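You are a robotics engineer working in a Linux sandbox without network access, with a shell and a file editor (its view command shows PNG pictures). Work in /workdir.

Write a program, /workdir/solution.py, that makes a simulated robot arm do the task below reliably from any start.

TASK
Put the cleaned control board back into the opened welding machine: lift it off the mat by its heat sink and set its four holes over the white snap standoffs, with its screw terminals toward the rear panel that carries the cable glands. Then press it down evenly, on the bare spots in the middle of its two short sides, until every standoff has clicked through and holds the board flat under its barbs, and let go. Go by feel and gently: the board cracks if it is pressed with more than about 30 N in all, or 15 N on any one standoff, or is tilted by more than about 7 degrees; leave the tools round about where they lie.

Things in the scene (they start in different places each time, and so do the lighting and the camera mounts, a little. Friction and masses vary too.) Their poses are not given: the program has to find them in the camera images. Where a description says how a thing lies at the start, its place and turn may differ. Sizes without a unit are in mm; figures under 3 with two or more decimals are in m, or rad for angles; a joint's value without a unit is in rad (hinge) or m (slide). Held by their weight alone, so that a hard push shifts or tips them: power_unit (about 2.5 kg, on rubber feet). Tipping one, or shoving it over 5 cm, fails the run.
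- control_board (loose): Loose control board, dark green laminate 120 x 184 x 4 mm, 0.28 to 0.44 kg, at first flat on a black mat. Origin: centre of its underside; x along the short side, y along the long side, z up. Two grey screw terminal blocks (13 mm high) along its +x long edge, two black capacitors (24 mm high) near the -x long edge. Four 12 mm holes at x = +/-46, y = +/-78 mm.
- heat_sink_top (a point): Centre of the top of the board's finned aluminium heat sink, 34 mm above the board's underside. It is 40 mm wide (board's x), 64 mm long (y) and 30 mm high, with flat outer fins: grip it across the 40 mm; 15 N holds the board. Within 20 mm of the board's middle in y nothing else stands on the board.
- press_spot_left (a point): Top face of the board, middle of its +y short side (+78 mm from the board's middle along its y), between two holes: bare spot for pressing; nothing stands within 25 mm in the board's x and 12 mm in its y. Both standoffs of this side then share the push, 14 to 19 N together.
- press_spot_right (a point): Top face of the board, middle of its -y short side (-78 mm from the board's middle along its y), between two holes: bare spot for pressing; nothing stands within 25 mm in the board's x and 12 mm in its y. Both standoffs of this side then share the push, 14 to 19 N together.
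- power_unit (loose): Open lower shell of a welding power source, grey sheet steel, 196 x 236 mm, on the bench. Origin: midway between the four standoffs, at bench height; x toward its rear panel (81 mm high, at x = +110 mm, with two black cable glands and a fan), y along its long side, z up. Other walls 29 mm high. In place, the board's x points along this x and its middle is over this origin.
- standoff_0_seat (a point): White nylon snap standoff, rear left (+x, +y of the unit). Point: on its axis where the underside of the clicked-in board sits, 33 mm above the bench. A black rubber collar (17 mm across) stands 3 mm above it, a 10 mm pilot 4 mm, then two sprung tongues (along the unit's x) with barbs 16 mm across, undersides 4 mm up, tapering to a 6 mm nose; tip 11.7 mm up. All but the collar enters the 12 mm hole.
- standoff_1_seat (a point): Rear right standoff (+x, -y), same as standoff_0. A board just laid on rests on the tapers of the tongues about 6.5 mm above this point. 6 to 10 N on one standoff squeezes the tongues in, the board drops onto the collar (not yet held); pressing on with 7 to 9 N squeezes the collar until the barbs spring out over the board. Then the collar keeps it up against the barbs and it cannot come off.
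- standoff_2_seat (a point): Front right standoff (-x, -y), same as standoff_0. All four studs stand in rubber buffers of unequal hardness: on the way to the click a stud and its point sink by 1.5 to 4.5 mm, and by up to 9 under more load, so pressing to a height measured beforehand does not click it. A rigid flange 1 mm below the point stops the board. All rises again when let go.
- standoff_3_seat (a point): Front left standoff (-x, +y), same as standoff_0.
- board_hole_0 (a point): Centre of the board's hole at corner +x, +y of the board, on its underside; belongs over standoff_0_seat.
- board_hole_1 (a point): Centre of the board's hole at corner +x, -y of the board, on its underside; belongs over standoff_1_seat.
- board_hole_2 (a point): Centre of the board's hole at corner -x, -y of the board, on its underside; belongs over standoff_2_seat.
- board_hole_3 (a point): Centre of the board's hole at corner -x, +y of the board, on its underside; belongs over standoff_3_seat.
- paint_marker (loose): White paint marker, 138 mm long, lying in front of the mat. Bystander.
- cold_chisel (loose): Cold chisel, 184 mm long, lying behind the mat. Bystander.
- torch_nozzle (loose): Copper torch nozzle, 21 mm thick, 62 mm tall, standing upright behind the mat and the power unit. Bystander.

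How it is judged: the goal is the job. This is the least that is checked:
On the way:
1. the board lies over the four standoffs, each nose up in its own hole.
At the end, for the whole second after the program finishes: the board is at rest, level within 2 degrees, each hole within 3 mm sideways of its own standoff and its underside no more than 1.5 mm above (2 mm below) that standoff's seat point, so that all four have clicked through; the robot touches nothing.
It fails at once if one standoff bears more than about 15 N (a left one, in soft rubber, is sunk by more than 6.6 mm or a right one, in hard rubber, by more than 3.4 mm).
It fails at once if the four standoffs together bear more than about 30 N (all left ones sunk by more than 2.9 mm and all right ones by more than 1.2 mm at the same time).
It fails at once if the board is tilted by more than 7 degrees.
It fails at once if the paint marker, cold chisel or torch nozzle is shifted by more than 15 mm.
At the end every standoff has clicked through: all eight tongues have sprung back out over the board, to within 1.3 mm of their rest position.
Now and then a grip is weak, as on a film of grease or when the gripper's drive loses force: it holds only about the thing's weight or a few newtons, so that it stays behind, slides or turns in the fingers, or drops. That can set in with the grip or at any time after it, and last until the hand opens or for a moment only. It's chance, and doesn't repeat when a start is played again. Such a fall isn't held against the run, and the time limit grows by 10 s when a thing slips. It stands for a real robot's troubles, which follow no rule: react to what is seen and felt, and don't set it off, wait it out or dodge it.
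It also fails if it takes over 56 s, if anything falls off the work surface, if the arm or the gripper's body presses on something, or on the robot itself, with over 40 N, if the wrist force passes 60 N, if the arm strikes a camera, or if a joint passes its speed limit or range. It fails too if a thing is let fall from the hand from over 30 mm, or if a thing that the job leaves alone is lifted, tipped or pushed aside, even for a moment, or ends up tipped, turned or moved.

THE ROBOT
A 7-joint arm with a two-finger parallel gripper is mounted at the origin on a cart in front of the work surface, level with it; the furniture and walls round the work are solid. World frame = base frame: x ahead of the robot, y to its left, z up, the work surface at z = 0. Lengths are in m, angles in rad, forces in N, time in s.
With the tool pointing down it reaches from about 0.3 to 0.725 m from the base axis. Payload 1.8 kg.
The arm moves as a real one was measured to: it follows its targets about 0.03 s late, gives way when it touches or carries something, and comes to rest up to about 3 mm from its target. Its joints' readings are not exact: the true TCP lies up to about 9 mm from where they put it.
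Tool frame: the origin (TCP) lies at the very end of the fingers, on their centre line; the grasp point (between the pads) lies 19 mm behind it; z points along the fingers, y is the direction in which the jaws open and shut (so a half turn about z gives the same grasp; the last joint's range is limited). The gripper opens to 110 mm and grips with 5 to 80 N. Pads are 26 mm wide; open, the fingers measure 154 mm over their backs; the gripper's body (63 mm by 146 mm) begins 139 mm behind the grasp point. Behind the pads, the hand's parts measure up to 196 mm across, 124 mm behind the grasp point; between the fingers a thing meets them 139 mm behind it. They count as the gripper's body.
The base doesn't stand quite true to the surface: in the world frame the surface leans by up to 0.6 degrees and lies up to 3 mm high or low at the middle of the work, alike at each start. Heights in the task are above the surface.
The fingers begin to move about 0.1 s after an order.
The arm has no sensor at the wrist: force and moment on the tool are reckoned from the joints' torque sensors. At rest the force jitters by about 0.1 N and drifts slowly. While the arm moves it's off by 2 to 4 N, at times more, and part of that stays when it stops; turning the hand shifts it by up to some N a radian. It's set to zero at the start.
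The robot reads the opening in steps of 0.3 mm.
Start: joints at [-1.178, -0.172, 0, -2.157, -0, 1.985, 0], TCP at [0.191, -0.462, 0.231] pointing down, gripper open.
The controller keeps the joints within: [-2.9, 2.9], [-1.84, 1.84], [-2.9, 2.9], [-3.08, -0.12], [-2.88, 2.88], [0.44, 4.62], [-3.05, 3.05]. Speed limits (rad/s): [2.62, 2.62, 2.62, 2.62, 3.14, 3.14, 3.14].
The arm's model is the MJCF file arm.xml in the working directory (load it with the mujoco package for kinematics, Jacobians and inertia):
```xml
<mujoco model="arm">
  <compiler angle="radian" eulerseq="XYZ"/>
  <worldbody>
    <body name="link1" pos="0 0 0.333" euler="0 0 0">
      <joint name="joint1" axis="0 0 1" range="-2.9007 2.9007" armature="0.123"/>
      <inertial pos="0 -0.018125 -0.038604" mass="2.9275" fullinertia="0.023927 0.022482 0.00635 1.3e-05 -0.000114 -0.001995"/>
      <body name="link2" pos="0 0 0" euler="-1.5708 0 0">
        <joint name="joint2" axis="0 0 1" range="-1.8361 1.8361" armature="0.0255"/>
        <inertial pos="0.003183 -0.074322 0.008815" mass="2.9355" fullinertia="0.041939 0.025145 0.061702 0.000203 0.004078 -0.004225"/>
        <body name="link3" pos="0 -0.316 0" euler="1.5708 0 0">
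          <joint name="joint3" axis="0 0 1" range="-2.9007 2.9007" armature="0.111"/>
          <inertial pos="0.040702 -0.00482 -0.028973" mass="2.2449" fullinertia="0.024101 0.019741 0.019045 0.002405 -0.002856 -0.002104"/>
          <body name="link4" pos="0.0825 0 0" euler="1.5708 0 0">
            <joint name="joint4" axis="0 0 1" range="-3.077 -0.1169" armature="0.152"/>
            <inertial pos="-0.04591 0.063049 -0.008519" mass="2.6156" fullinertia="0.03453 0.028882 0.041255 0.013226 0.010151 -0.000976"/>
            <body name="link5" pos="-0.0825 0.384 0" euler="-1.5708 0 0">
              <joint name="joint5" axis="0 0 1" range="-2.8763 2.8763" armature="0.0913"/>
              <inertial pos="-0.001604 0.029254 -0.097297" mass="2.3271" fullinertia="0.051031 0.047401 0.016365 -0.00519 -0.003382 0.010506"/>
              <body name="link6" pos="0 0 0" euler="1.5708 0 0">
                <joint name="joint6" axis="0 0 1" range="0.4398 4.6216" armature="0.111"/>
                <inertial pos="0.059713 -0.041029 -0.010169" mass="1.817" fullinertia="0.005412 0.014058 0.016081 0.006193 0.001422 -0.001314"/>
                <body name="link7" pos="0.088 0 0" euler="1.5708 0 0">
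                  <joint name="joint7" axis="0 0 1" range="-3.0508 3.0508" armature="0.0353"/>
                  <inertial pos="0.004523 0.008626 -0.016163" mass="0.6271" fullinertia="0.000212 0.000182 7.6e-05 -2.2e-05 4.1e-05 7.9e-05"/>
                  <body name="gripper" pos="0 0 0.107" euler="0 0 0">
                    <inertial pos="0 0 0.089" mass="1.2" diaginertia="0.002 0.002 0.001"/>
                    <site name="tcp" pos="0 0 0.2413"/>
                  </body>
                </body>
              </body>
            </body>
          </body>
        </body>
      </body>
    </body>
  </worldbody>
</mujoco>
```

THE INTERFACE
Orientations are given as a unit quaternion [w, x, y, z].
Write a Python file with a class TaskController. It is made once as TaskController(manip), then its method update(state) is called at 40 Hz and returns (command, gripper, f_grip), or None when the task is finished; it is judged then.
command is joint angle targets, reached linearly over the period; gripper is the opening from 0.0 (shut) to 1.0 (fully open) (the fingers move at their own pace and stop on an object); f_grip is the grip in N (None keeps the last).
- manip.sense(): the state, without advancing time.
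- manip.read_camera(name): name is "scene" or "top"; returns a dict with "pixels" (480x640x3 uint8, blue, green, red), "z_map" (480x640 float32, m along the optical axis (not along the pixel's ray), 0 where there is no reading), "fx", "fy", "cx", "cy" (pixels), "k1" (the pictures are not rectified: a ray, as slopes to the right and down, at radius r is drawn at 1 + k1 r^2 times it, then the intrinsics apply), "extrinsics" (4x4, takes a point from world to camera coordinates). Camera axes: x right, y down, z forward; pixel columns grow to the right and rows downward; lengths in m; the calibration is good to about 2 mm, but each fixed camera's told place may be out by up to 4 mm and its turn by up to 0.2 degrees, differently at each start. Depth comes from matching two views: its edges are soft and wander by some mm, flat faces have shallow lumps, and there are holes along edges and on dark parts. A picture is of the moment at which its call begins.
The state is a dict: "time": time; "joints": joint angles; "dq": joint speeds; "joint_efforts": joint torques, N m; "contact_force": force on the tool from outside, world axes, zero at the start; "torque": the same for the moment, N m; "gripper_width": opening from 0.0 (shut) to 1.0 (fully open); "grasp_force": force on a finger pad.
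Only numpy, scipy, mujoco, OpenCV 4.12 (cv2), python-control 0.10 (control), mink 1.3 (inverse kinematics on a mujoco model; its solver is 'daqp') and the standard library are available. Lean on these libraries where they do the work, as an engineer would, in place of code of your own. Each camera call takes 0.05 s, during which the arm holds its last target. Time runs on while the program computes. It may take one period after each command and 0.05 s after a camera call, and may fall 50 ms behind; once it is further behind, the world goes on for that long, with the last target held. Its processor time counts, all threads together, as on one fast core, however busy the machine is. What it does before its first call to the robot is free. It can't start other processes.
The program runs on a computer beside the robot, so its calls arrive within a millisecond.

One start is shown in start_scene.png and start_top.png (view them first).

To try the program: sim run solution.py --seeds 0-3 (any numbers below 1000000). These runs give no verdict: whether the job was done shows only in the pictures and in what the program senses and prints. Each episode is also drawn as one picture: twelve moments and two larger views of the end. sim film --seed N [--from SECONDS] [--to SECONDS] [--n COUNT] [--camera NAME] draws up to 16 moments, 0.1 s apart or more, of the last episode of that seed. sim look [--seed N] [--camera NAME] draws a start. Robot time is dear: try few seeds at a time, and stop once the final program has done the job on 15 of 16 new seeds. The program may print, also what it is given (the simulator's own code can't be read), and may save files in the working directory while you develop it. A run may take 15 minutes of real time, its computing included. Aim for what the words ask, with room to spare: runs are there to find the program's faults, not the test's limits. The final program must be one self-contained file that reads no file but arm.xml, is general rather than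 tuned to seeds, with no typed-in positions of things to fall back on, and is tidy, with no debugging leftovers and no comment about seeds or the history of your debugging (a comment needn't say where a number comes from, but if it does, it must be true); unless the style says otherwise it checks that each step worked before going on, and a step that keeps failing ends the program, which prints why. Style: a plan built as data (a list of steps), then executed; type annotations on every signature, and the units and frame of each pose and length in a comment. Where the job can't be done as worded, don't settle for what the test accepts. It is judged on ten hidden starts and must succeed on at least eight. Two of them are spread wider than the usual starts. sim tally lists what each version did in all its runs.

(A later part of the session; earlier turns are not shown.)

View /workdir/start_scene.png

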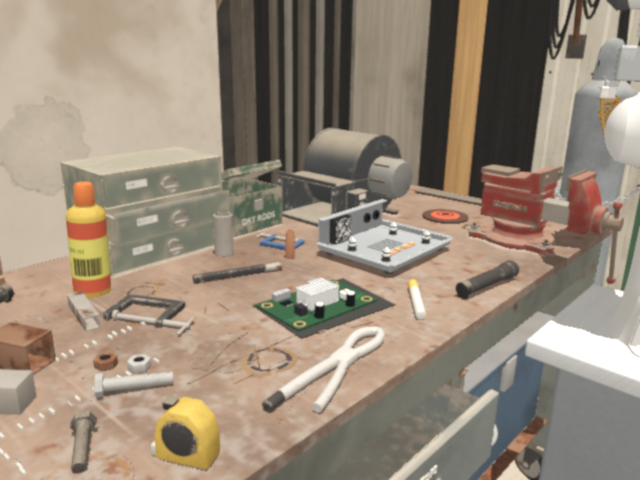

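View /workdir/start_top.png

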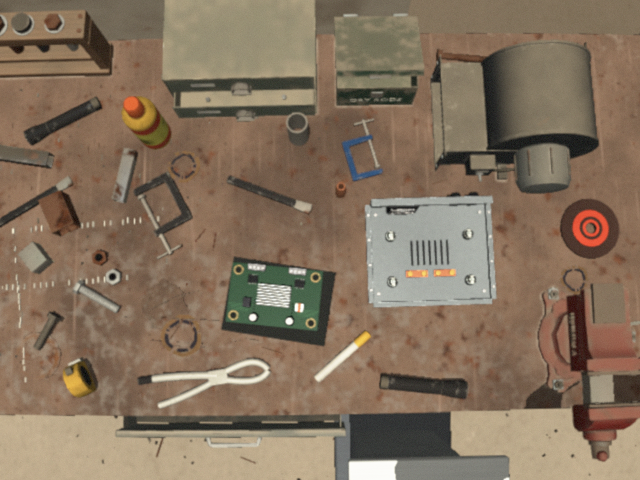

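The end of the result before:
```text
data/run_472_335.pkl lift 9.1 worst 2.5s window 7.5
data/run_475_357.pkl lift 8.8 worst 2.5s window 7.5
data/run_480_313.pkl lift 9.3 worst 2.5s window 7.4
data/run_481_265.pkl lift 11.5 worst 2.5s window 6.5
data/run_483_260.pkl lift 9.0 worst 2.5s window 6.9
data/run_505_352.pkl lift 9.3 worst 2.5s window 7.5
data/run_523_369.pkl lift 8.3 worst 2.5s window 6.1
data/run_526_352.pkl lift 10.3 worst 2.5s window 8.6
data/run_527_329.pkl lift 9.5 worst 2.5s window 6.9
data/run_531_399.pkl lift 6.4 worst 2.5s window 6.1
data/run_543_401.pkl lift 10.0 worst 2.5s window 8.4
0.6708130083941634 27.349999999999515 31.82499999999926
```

```bash
cd /workdir; sim run solution.py --seeds 1000-1007 > dev/f1.txt; grep -vE "done$|printed" dev/f1.txt | cut -c1-150
```

```text
seed 1000: ran (33.58 s, 0.86 s of it while the program computed)
  peaks (forces smoothed over 0.04 s; joint_speed as a share of its limit): {'wrist_N': 21.76, 'joint_speed': 0.68}
    pressed with 21 N, the side stays 5.6 mm lower
    pressed with 21 N, the side stays 5.8 mm lower
    tongue spans (mm): [17. 16. 16. 17.]
     32.3 s  the board is in place
seed 1001: ran (33.12 s, 0.68 s of it while the program computed)
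  peaks (forces smoothed over 0.04 s; joint_speed as a share of its limit): {'wrist_N': 21.76, 'joint_speed': 0.68}
    pressed with 21 N, the side stays 5.6 mm lower
    pressed with 21 N, the side stays 5.8 mm lower
    tongue spans (mm): [16. 17. 17. 17.]
     31.8 s  the board is in place
seed 1002: ran (31.53 s, 0.73 s of it while the program computed)
  peaks (forces smoothed over 0.04 s; joint_speed as a share of its limit): {'wrist_N': 21.96, 'joint_speed': 0.68}
    pressed with 21 N, the side stays 5.5 mm lower
    pressed with 21 N, the side stays 6.0 mm lower
    tongue spans (mm): [15. 14. 16. 15.]
     30.2 s  the board is in place
seed 1003: ran (33.89 s, 0.79 s of it while the program computed)
  peaks (forces smoothed over 0.04 s; joint_speed as a share of its limit): {'wrist_N': 21.89, 'joint_speed': 0.68}
    pressed with 21 N, the side stays 5.5 mm lower
    pressed with 21 N, the side stays 5.9 mm lower
    tongue spans (mm): [16. 17. 17. 16.]
     32.6 s  the board is in place
seed 1004: ran (32.02 s, 0.72 s of it while the program computed)
  peaks (forces smoothed over 0.04 s; joint_speed as a share of its limit): {'wrist_N': 21.96, 'joint_speed': 0.67}
    pressed with 21 N, the side stays 5.6 mm lower
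    pressed with 21 N, the side stays 5.9 mm lower
    tongue spans (mm): [16. 18. 18. 16.]
     30.7 s  the board is in place
seed 1005: ran (42.6 s, 0.92 s of it while the program computed)
  peaks (forces smoothed over 0.04 s; joint_speed as a share of its limit): {'wrist_N': 21.75, 'joint_speed': 0.68}
      8.1 s  lift: failed, the board has slipped in the hand
    pressed with 21 N, the side stays 5.6 mm lower
    pressed with 21 N, the side stays 5.8 mm lower
    tongue spans (mm): [17. 16. nan 16.]
     41.3 s  the board is in place
seed 1006: ran (32.03 s, 0.73 s of it while the program computed)
  peaks (forces smoothed over 0.04 s; joint_speed as a share of its limit): {'wrist_N': 21.95, 'joint_speed': 0.68}
    pressed with 21 N, the side stays 5.5 mm lower
    pressed with 21 N, the side stays 5.9 mm lower
    tongue spans (mm): [16. 16. 17. 16.]
     30.7 s  the board is in place
seed 1007: ran (31.66 s, 0.68 s of it while the program computed)
  peaks (forces smoothed over 0.04 s; joint_speed as a share of its limit): {'wrist_N': 21.97, 'joint_speed': 0.68}
    pressed with 21 N, the side stays 5.6 mm lower
    pressed with 21 N, the side stays 5.9 mm lower
    tongue spans (mm): [17. 16. nan 16.]
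     30.4 s  the board is in place
seed 1000 drawn, picture: /workdir/pics/film_41_1000.png
seed 1001 drawn, picture: /workdir/pics/film_41_1001.png
seed 1002 drawn, picture: /workdir/pics/film_41_1002.png
seed 1003 drawn, picture: /workdir/pics/film_41_1003.png
seed 1004 drawn, picture: /workdir/pics/film_41_1004.png
seed 1005 drawn, picture: /workdir/pics/film_41_1005.png
seed 1006 drawn, picture: /workdir/pics/film_41_1006.png
seed 1007 drawn, picture: /workdir/pics/film_41_1007.png
8 run
```

```bash
cd /workdir; sim run solution.py --seeds 1008-1015 > dev/f2.txt; grep -vE "done$|printed|drawn" dev/f2.txt | cut -c1-150
```

```text
seed 1008: ran (33.29 s, 0.72 s of it while the program computed)
  peaks (forces smoothed over 0.04 s; joint_speed as a share of its limit): {'wrist_N': 21.81, 'joint_speed': 0.68}
    pressed with 21 N, the side stays 5.5 mm lower
    pressed with 21 N, the side stays 6.0 mm lower
    tongue spans (mm): [17. 16. 16. nan]
     32.0 s  the board is in place
seed 1009: ran (31.59 s, 0.72 s of it while the program computed)
  peaks (forces smoothed over 0.04 s; joint_speed as a share of its limit): {'wrist_N': 21.83, 'joint_speed': 0.67}
    pressed with 21 N, the side stays 5.6 mm lower
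    pressed with 21 N, the side stays 5.9 mm lower
    tongue spans (mm): [16. 17. 17. 16.]
     30.3 s  the board is in place
seed 1010: ran (31.98 s, 0.68 s of it while the program computed)
  peaks (forces smoothed over 0.04 s; joint_speed as a share of its limit): {'wrist_N': 21.9, 'joint_speed': 0.68}
    pressed with 21 N, the side stays 5.5 mm lower
    pressed with 21 N, the side stays 6.0 mm lower
    tongue spans (mm): [17. 17. 17. 18.]
     30.7 s  the board is in place
seed 1011: ran (31.7 s, 0.75 s of it while the program computed)
  peaks (forces smoothed over 0.04 s; joint_speed as a share of its limit): {'wrist_N': 21.85, 'joint_speed': 0.67}
    pressed with 21 N, the side stays 5.6 mm lower
    pressed with 21 N, the side stays 5.9 mm lower
    tongue spans (mm): [17. 18. 16. 17.]
     30.4 s  the board is in place
seed 1012: ran (31.92 s, 0.72 s of it while the program computed)
  peaks (forces smoothed over 0.04 s; joint_speed as a share of its limit): {'wrist_N': 21.87, 'joint_speed': 0.68}
    pressed with 21 N, the side stays 5.5 mm lower
    pressed with 21 N, the side stays 5.9 mm lower
    tongue spans (mm): [16. 16. 16. 16.]
     30.6 s  the board is in place
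seed 1013: ran (31.67 s, 0.77 s of it while the program computed)
  peaks (forces smoothed over 0.04 s; joint_speed as a share of its limit): {'wrist_N': 21.98, 'joint_speed': 0.67}
    pressed with 21 N, the side stays 5.5 mm lower
    pressed with 21 N, the side stays 5.9 mm lower
    tongue spans (mm): [17. 10. 17. 17.]
     30.0 s  inspect: failed, a standoff's tongues have not sprung out over the board
    tongue spans (mm): [17.  9. 16. 17.]
     30.0 s  inspect: failed, a standoff's tongues have not sprung out over the board
     30.0 s  giving up, 'inspect' keeps failing: a standoff's tongues have not sprung out over the board
seed 1014: ran (32.07 s, 0.72 s of it while the program computed)
  peaks (forces smoothed over 0.04 s; joint_speed as a share of its limit): {'wrist_N': 21.84, 'joint_speed': 0.67}
    pressed with 21 N, the side stays 5.5 mm lower
    pressed with 21 N, the side stays 5.9 mm lower
    tongue spans (mm): [16. 16. 16. 16.]
     30.8 s  the board is in place
seed 1015: ran (31.86 s, 0.68 s of it while the program computed)
  peaks (forces smoothed over 0.04 s; joint_speed as a share of its limit): {'wrist_N': 21.87, 'joint_speed': 0.68}
    pressed with 21 N, the side stays 5.5 mm lower
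    pressed with 21 N, the side stays 5.9 mm lower
    tongue spans (mm): [16. 17. nan 17.]
     30.6 s  the board is in place
8 run
```

```bash
cd /workdir; sim film --seed 1013 --from 30.5 --to 31 --n 1 --camera top; sim tally | tail -8; python - <<'E'
import cv2,glob,numpy as np
r=[]
for s in range(1000,1016):
    im=cv2.imread(glob.glob('pics/film_*_%d.png'%s)[0]);r.append(im[800:1060,130:510])
cv2.imwrite('pics/a.png',np.vstack([np.hstack(r[i:i+4]) for i in range(0,16,4)]))
im=cv2.imread(glob.glob('pics/film_*_1013.png')[0]);cv2.imwrite('pics/b.png',np.vstack([cv2.resize(im[860:990,290:500],None,fx=7,fy=7,interpolation=cv2.INTER_CUBIC),cv2.resize(im[850:950,860:1070],None,fx=7,fy=7,interpolation=cv2.INTER_CUBIC)]))
E
```

View /workdir/pics/b.png

View /workdir/pics/a.png

```text
picture: /workdir/pics/part_2_1013.png
version 10, dev/dbg.py: 8 runs, on seeds 20-27; peak wrist force 22 N, highest fall 0 mm, largest shift of a thing to be left alone 0 mm
version 11, dev/dbg.py: 1 runs, on seeds 27; peak wrist force 8 N, highest fall 0 mm, largest shift of a thing to be left alone 0 mm
version 12, dev/dbg.py: 1 runs, on seeds 30; peak wrist force 22 N, highest fall 0 mm, largest shift of a thing to be left alone 0 mm
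version 13, dev/dbg.py: 1 runs, on seeds 31; peak wrist force 22 N, highest fall 0 mm, largest shift of a thing to be left alone 0 mm
version 14, dev/dbg.py: 1 runs, on seeds 32; peak wrist force 7 N, highest fall 0 mm, largest shift of a thing to be left alone 0 mm
version 15, dev/dbg.py: 1 runs, on seeds 27; peak wrist force 22 N, highest fall 0 mm, largest shift of a thing to be left alone 0 mm
version 16, dev/dbg.py: 1 runs, on seeds 32; peak wrist force 22 N, highest fall 0 mm, largest shift of a thing to be left alone 0 mm
version 17, solution.py as it stands: 16 runs, on seeds 1000-1015; peak wrist force 22 N, highest fall 0 mm, largest shift of a thing to be left alone 0 mm
```

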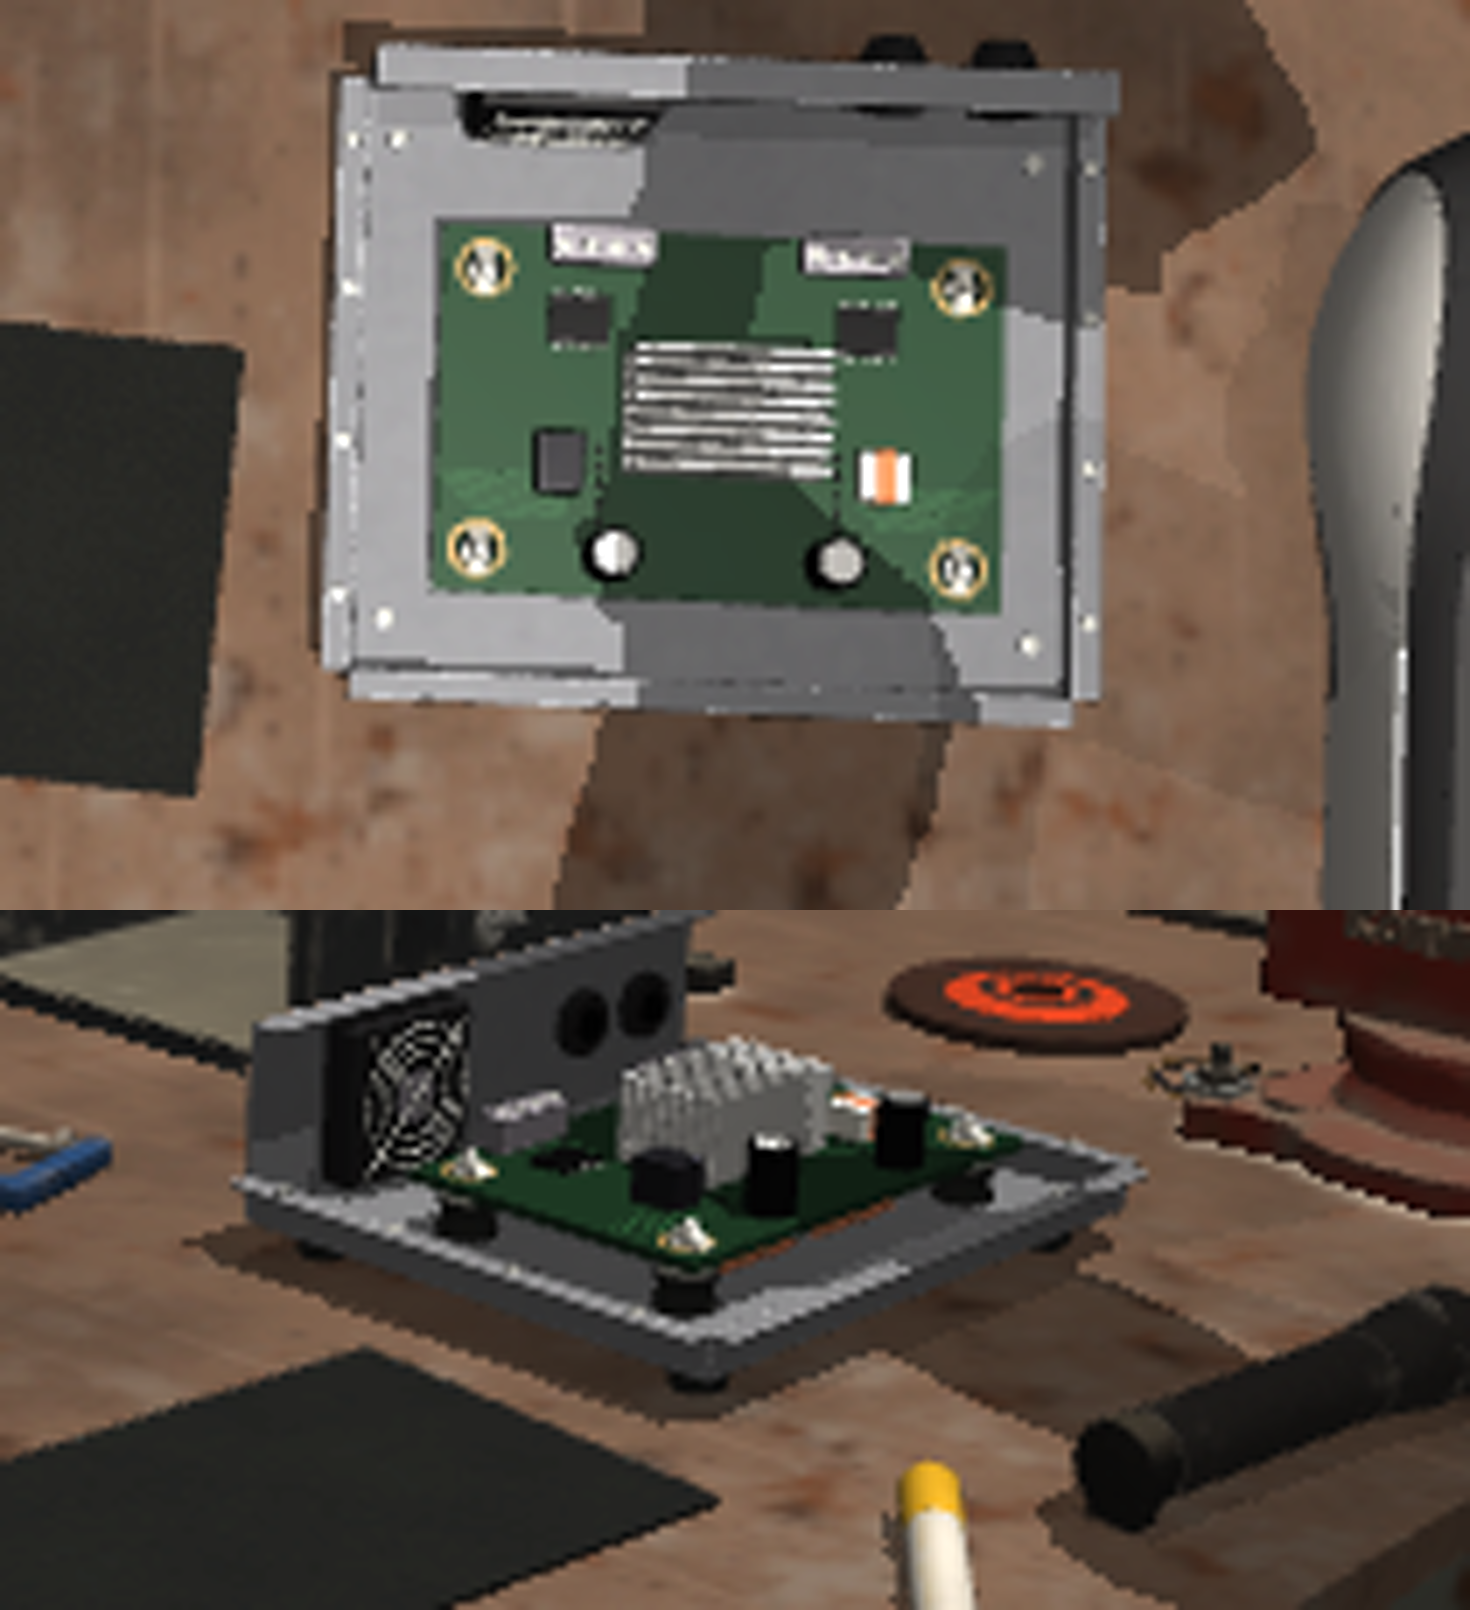

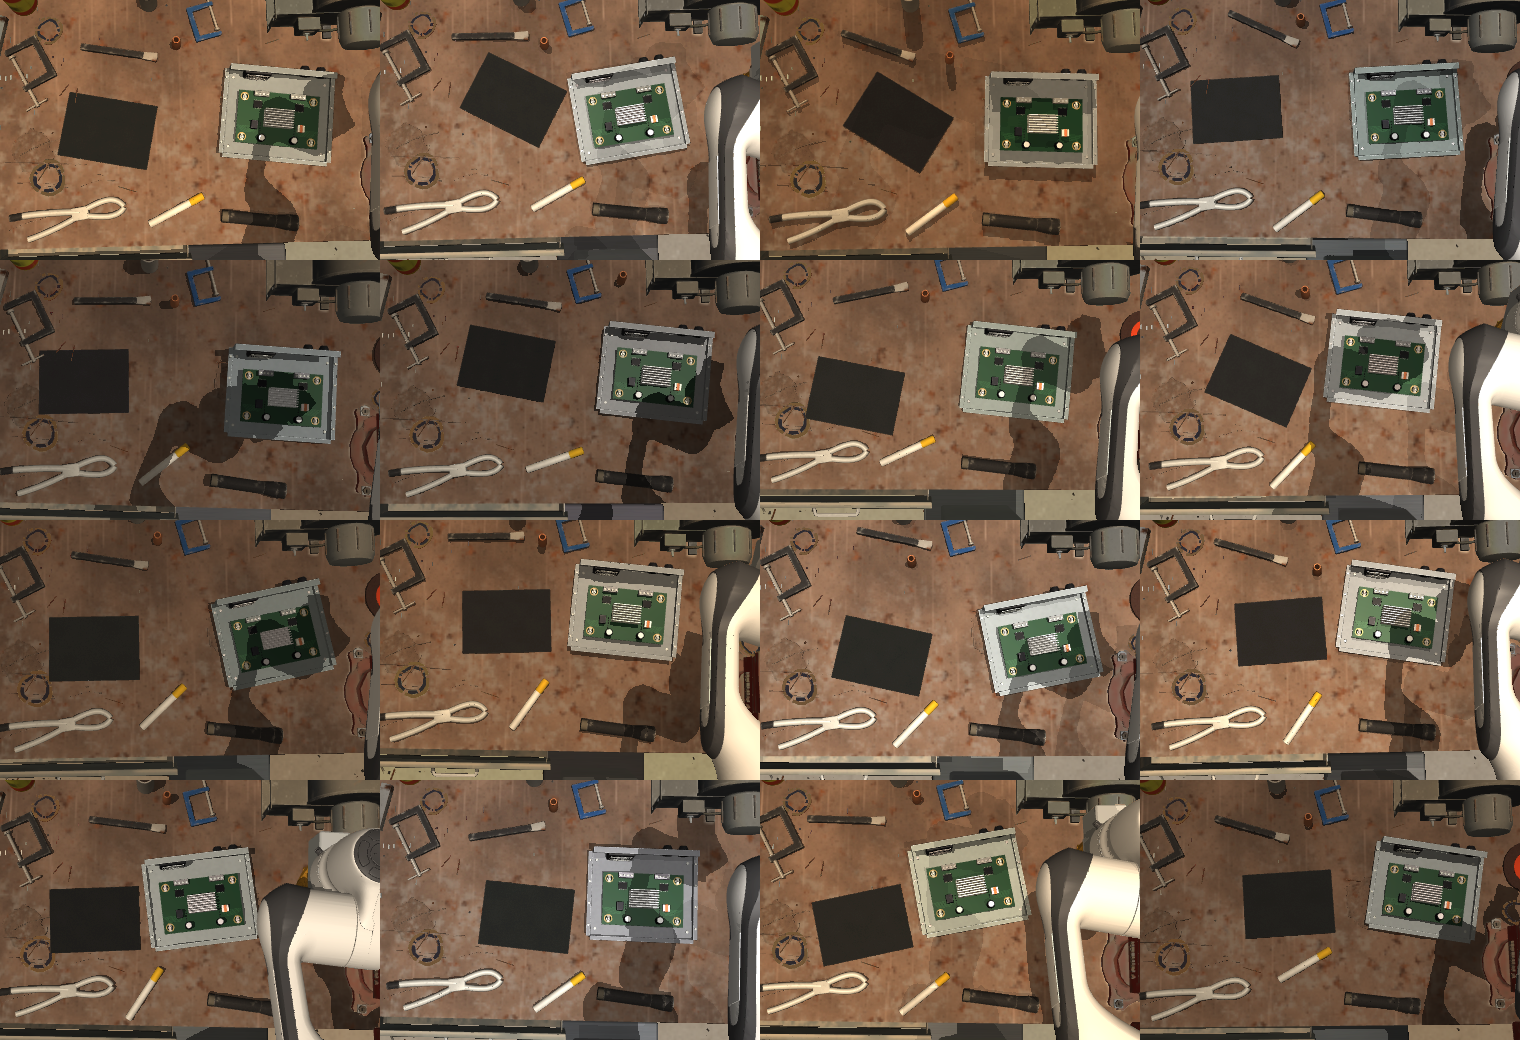

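```bash
cd /workdir; sim tally | cut -c1-220; rm -rf data __pycache__; ls
```

```text
versions 1-5: 15 runs
version 6, dev/dbg.py: 1 runs, on seeds 10; peak wrist force 22 N, highest fall 7 mm, largest shift of a thing to be left alone 0 mm
version 7, dev/dbg.py: 1 runs, on seeds 11; peak wrist force 24 N, highest fall 16 mm, largest shift of a thing to be left alone 0 mm
version 8, dev/dbg.py: 1 runs, on seeds 12; peak wrist force 22 N, highest fall 4 mm, largest shift of a thing to be left alone 0 mm
version 9, dev/dbg.py: 1 runs, on seeds 13; peak wrist force 22 N, highest fall 4 mm, largest shift of a thing to be left alone 0 mm
version 10, dev/dbg.py: 8 runs, on seeds 20-27; peak wrist force 22 N, highest fall 0 mm, largest shift of a thing to be left alone 0 mm
version 11, dev/dbg.py: 1 runs, on seeds 27; peak wrist force 8 N, highest fall 0 mm, largest shift of a thing to be left alone 0 mm
version 12, dev/dbg.py: 1 runs, on seeds 30; peak wrist force 22 N, highest fall 0 mm, largest shift of a thing to be left alone 0 mm
version 13, dev/dbg.py: 1 runs, on seeds 31; peak wrist force 22 N, highest fall 0 mm, largest shift of a thing to be left alone 0 mm
version 14, dev/dbg.py: 1 runs, on seeds 32; peak wrist force 7 N, highest fall 0 mm, largest shift of a thing to be left alone 0 mm
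version 15, dev/dbg.py: 1 runs, on seeds 27; peak wrist force 22 N, highest fall 0 mm, largest shift of a thing to be left alone 0 mm
version 16, dev/dbg.py: 1 runs, on seeds 32; peak wrist force 22 N, highest fall 0 mm, largest shift of a thing to be left alone 0 mm
version 17, solution.py as it stands: 16 runs, on seeds 1000-1015; peak wrist force 22 N, highest fall 0 mm, largest shift of a thing to be left alone 0 mm
arm.xml
dev
pics
solution.py
start_scene.png
start_top.png
```

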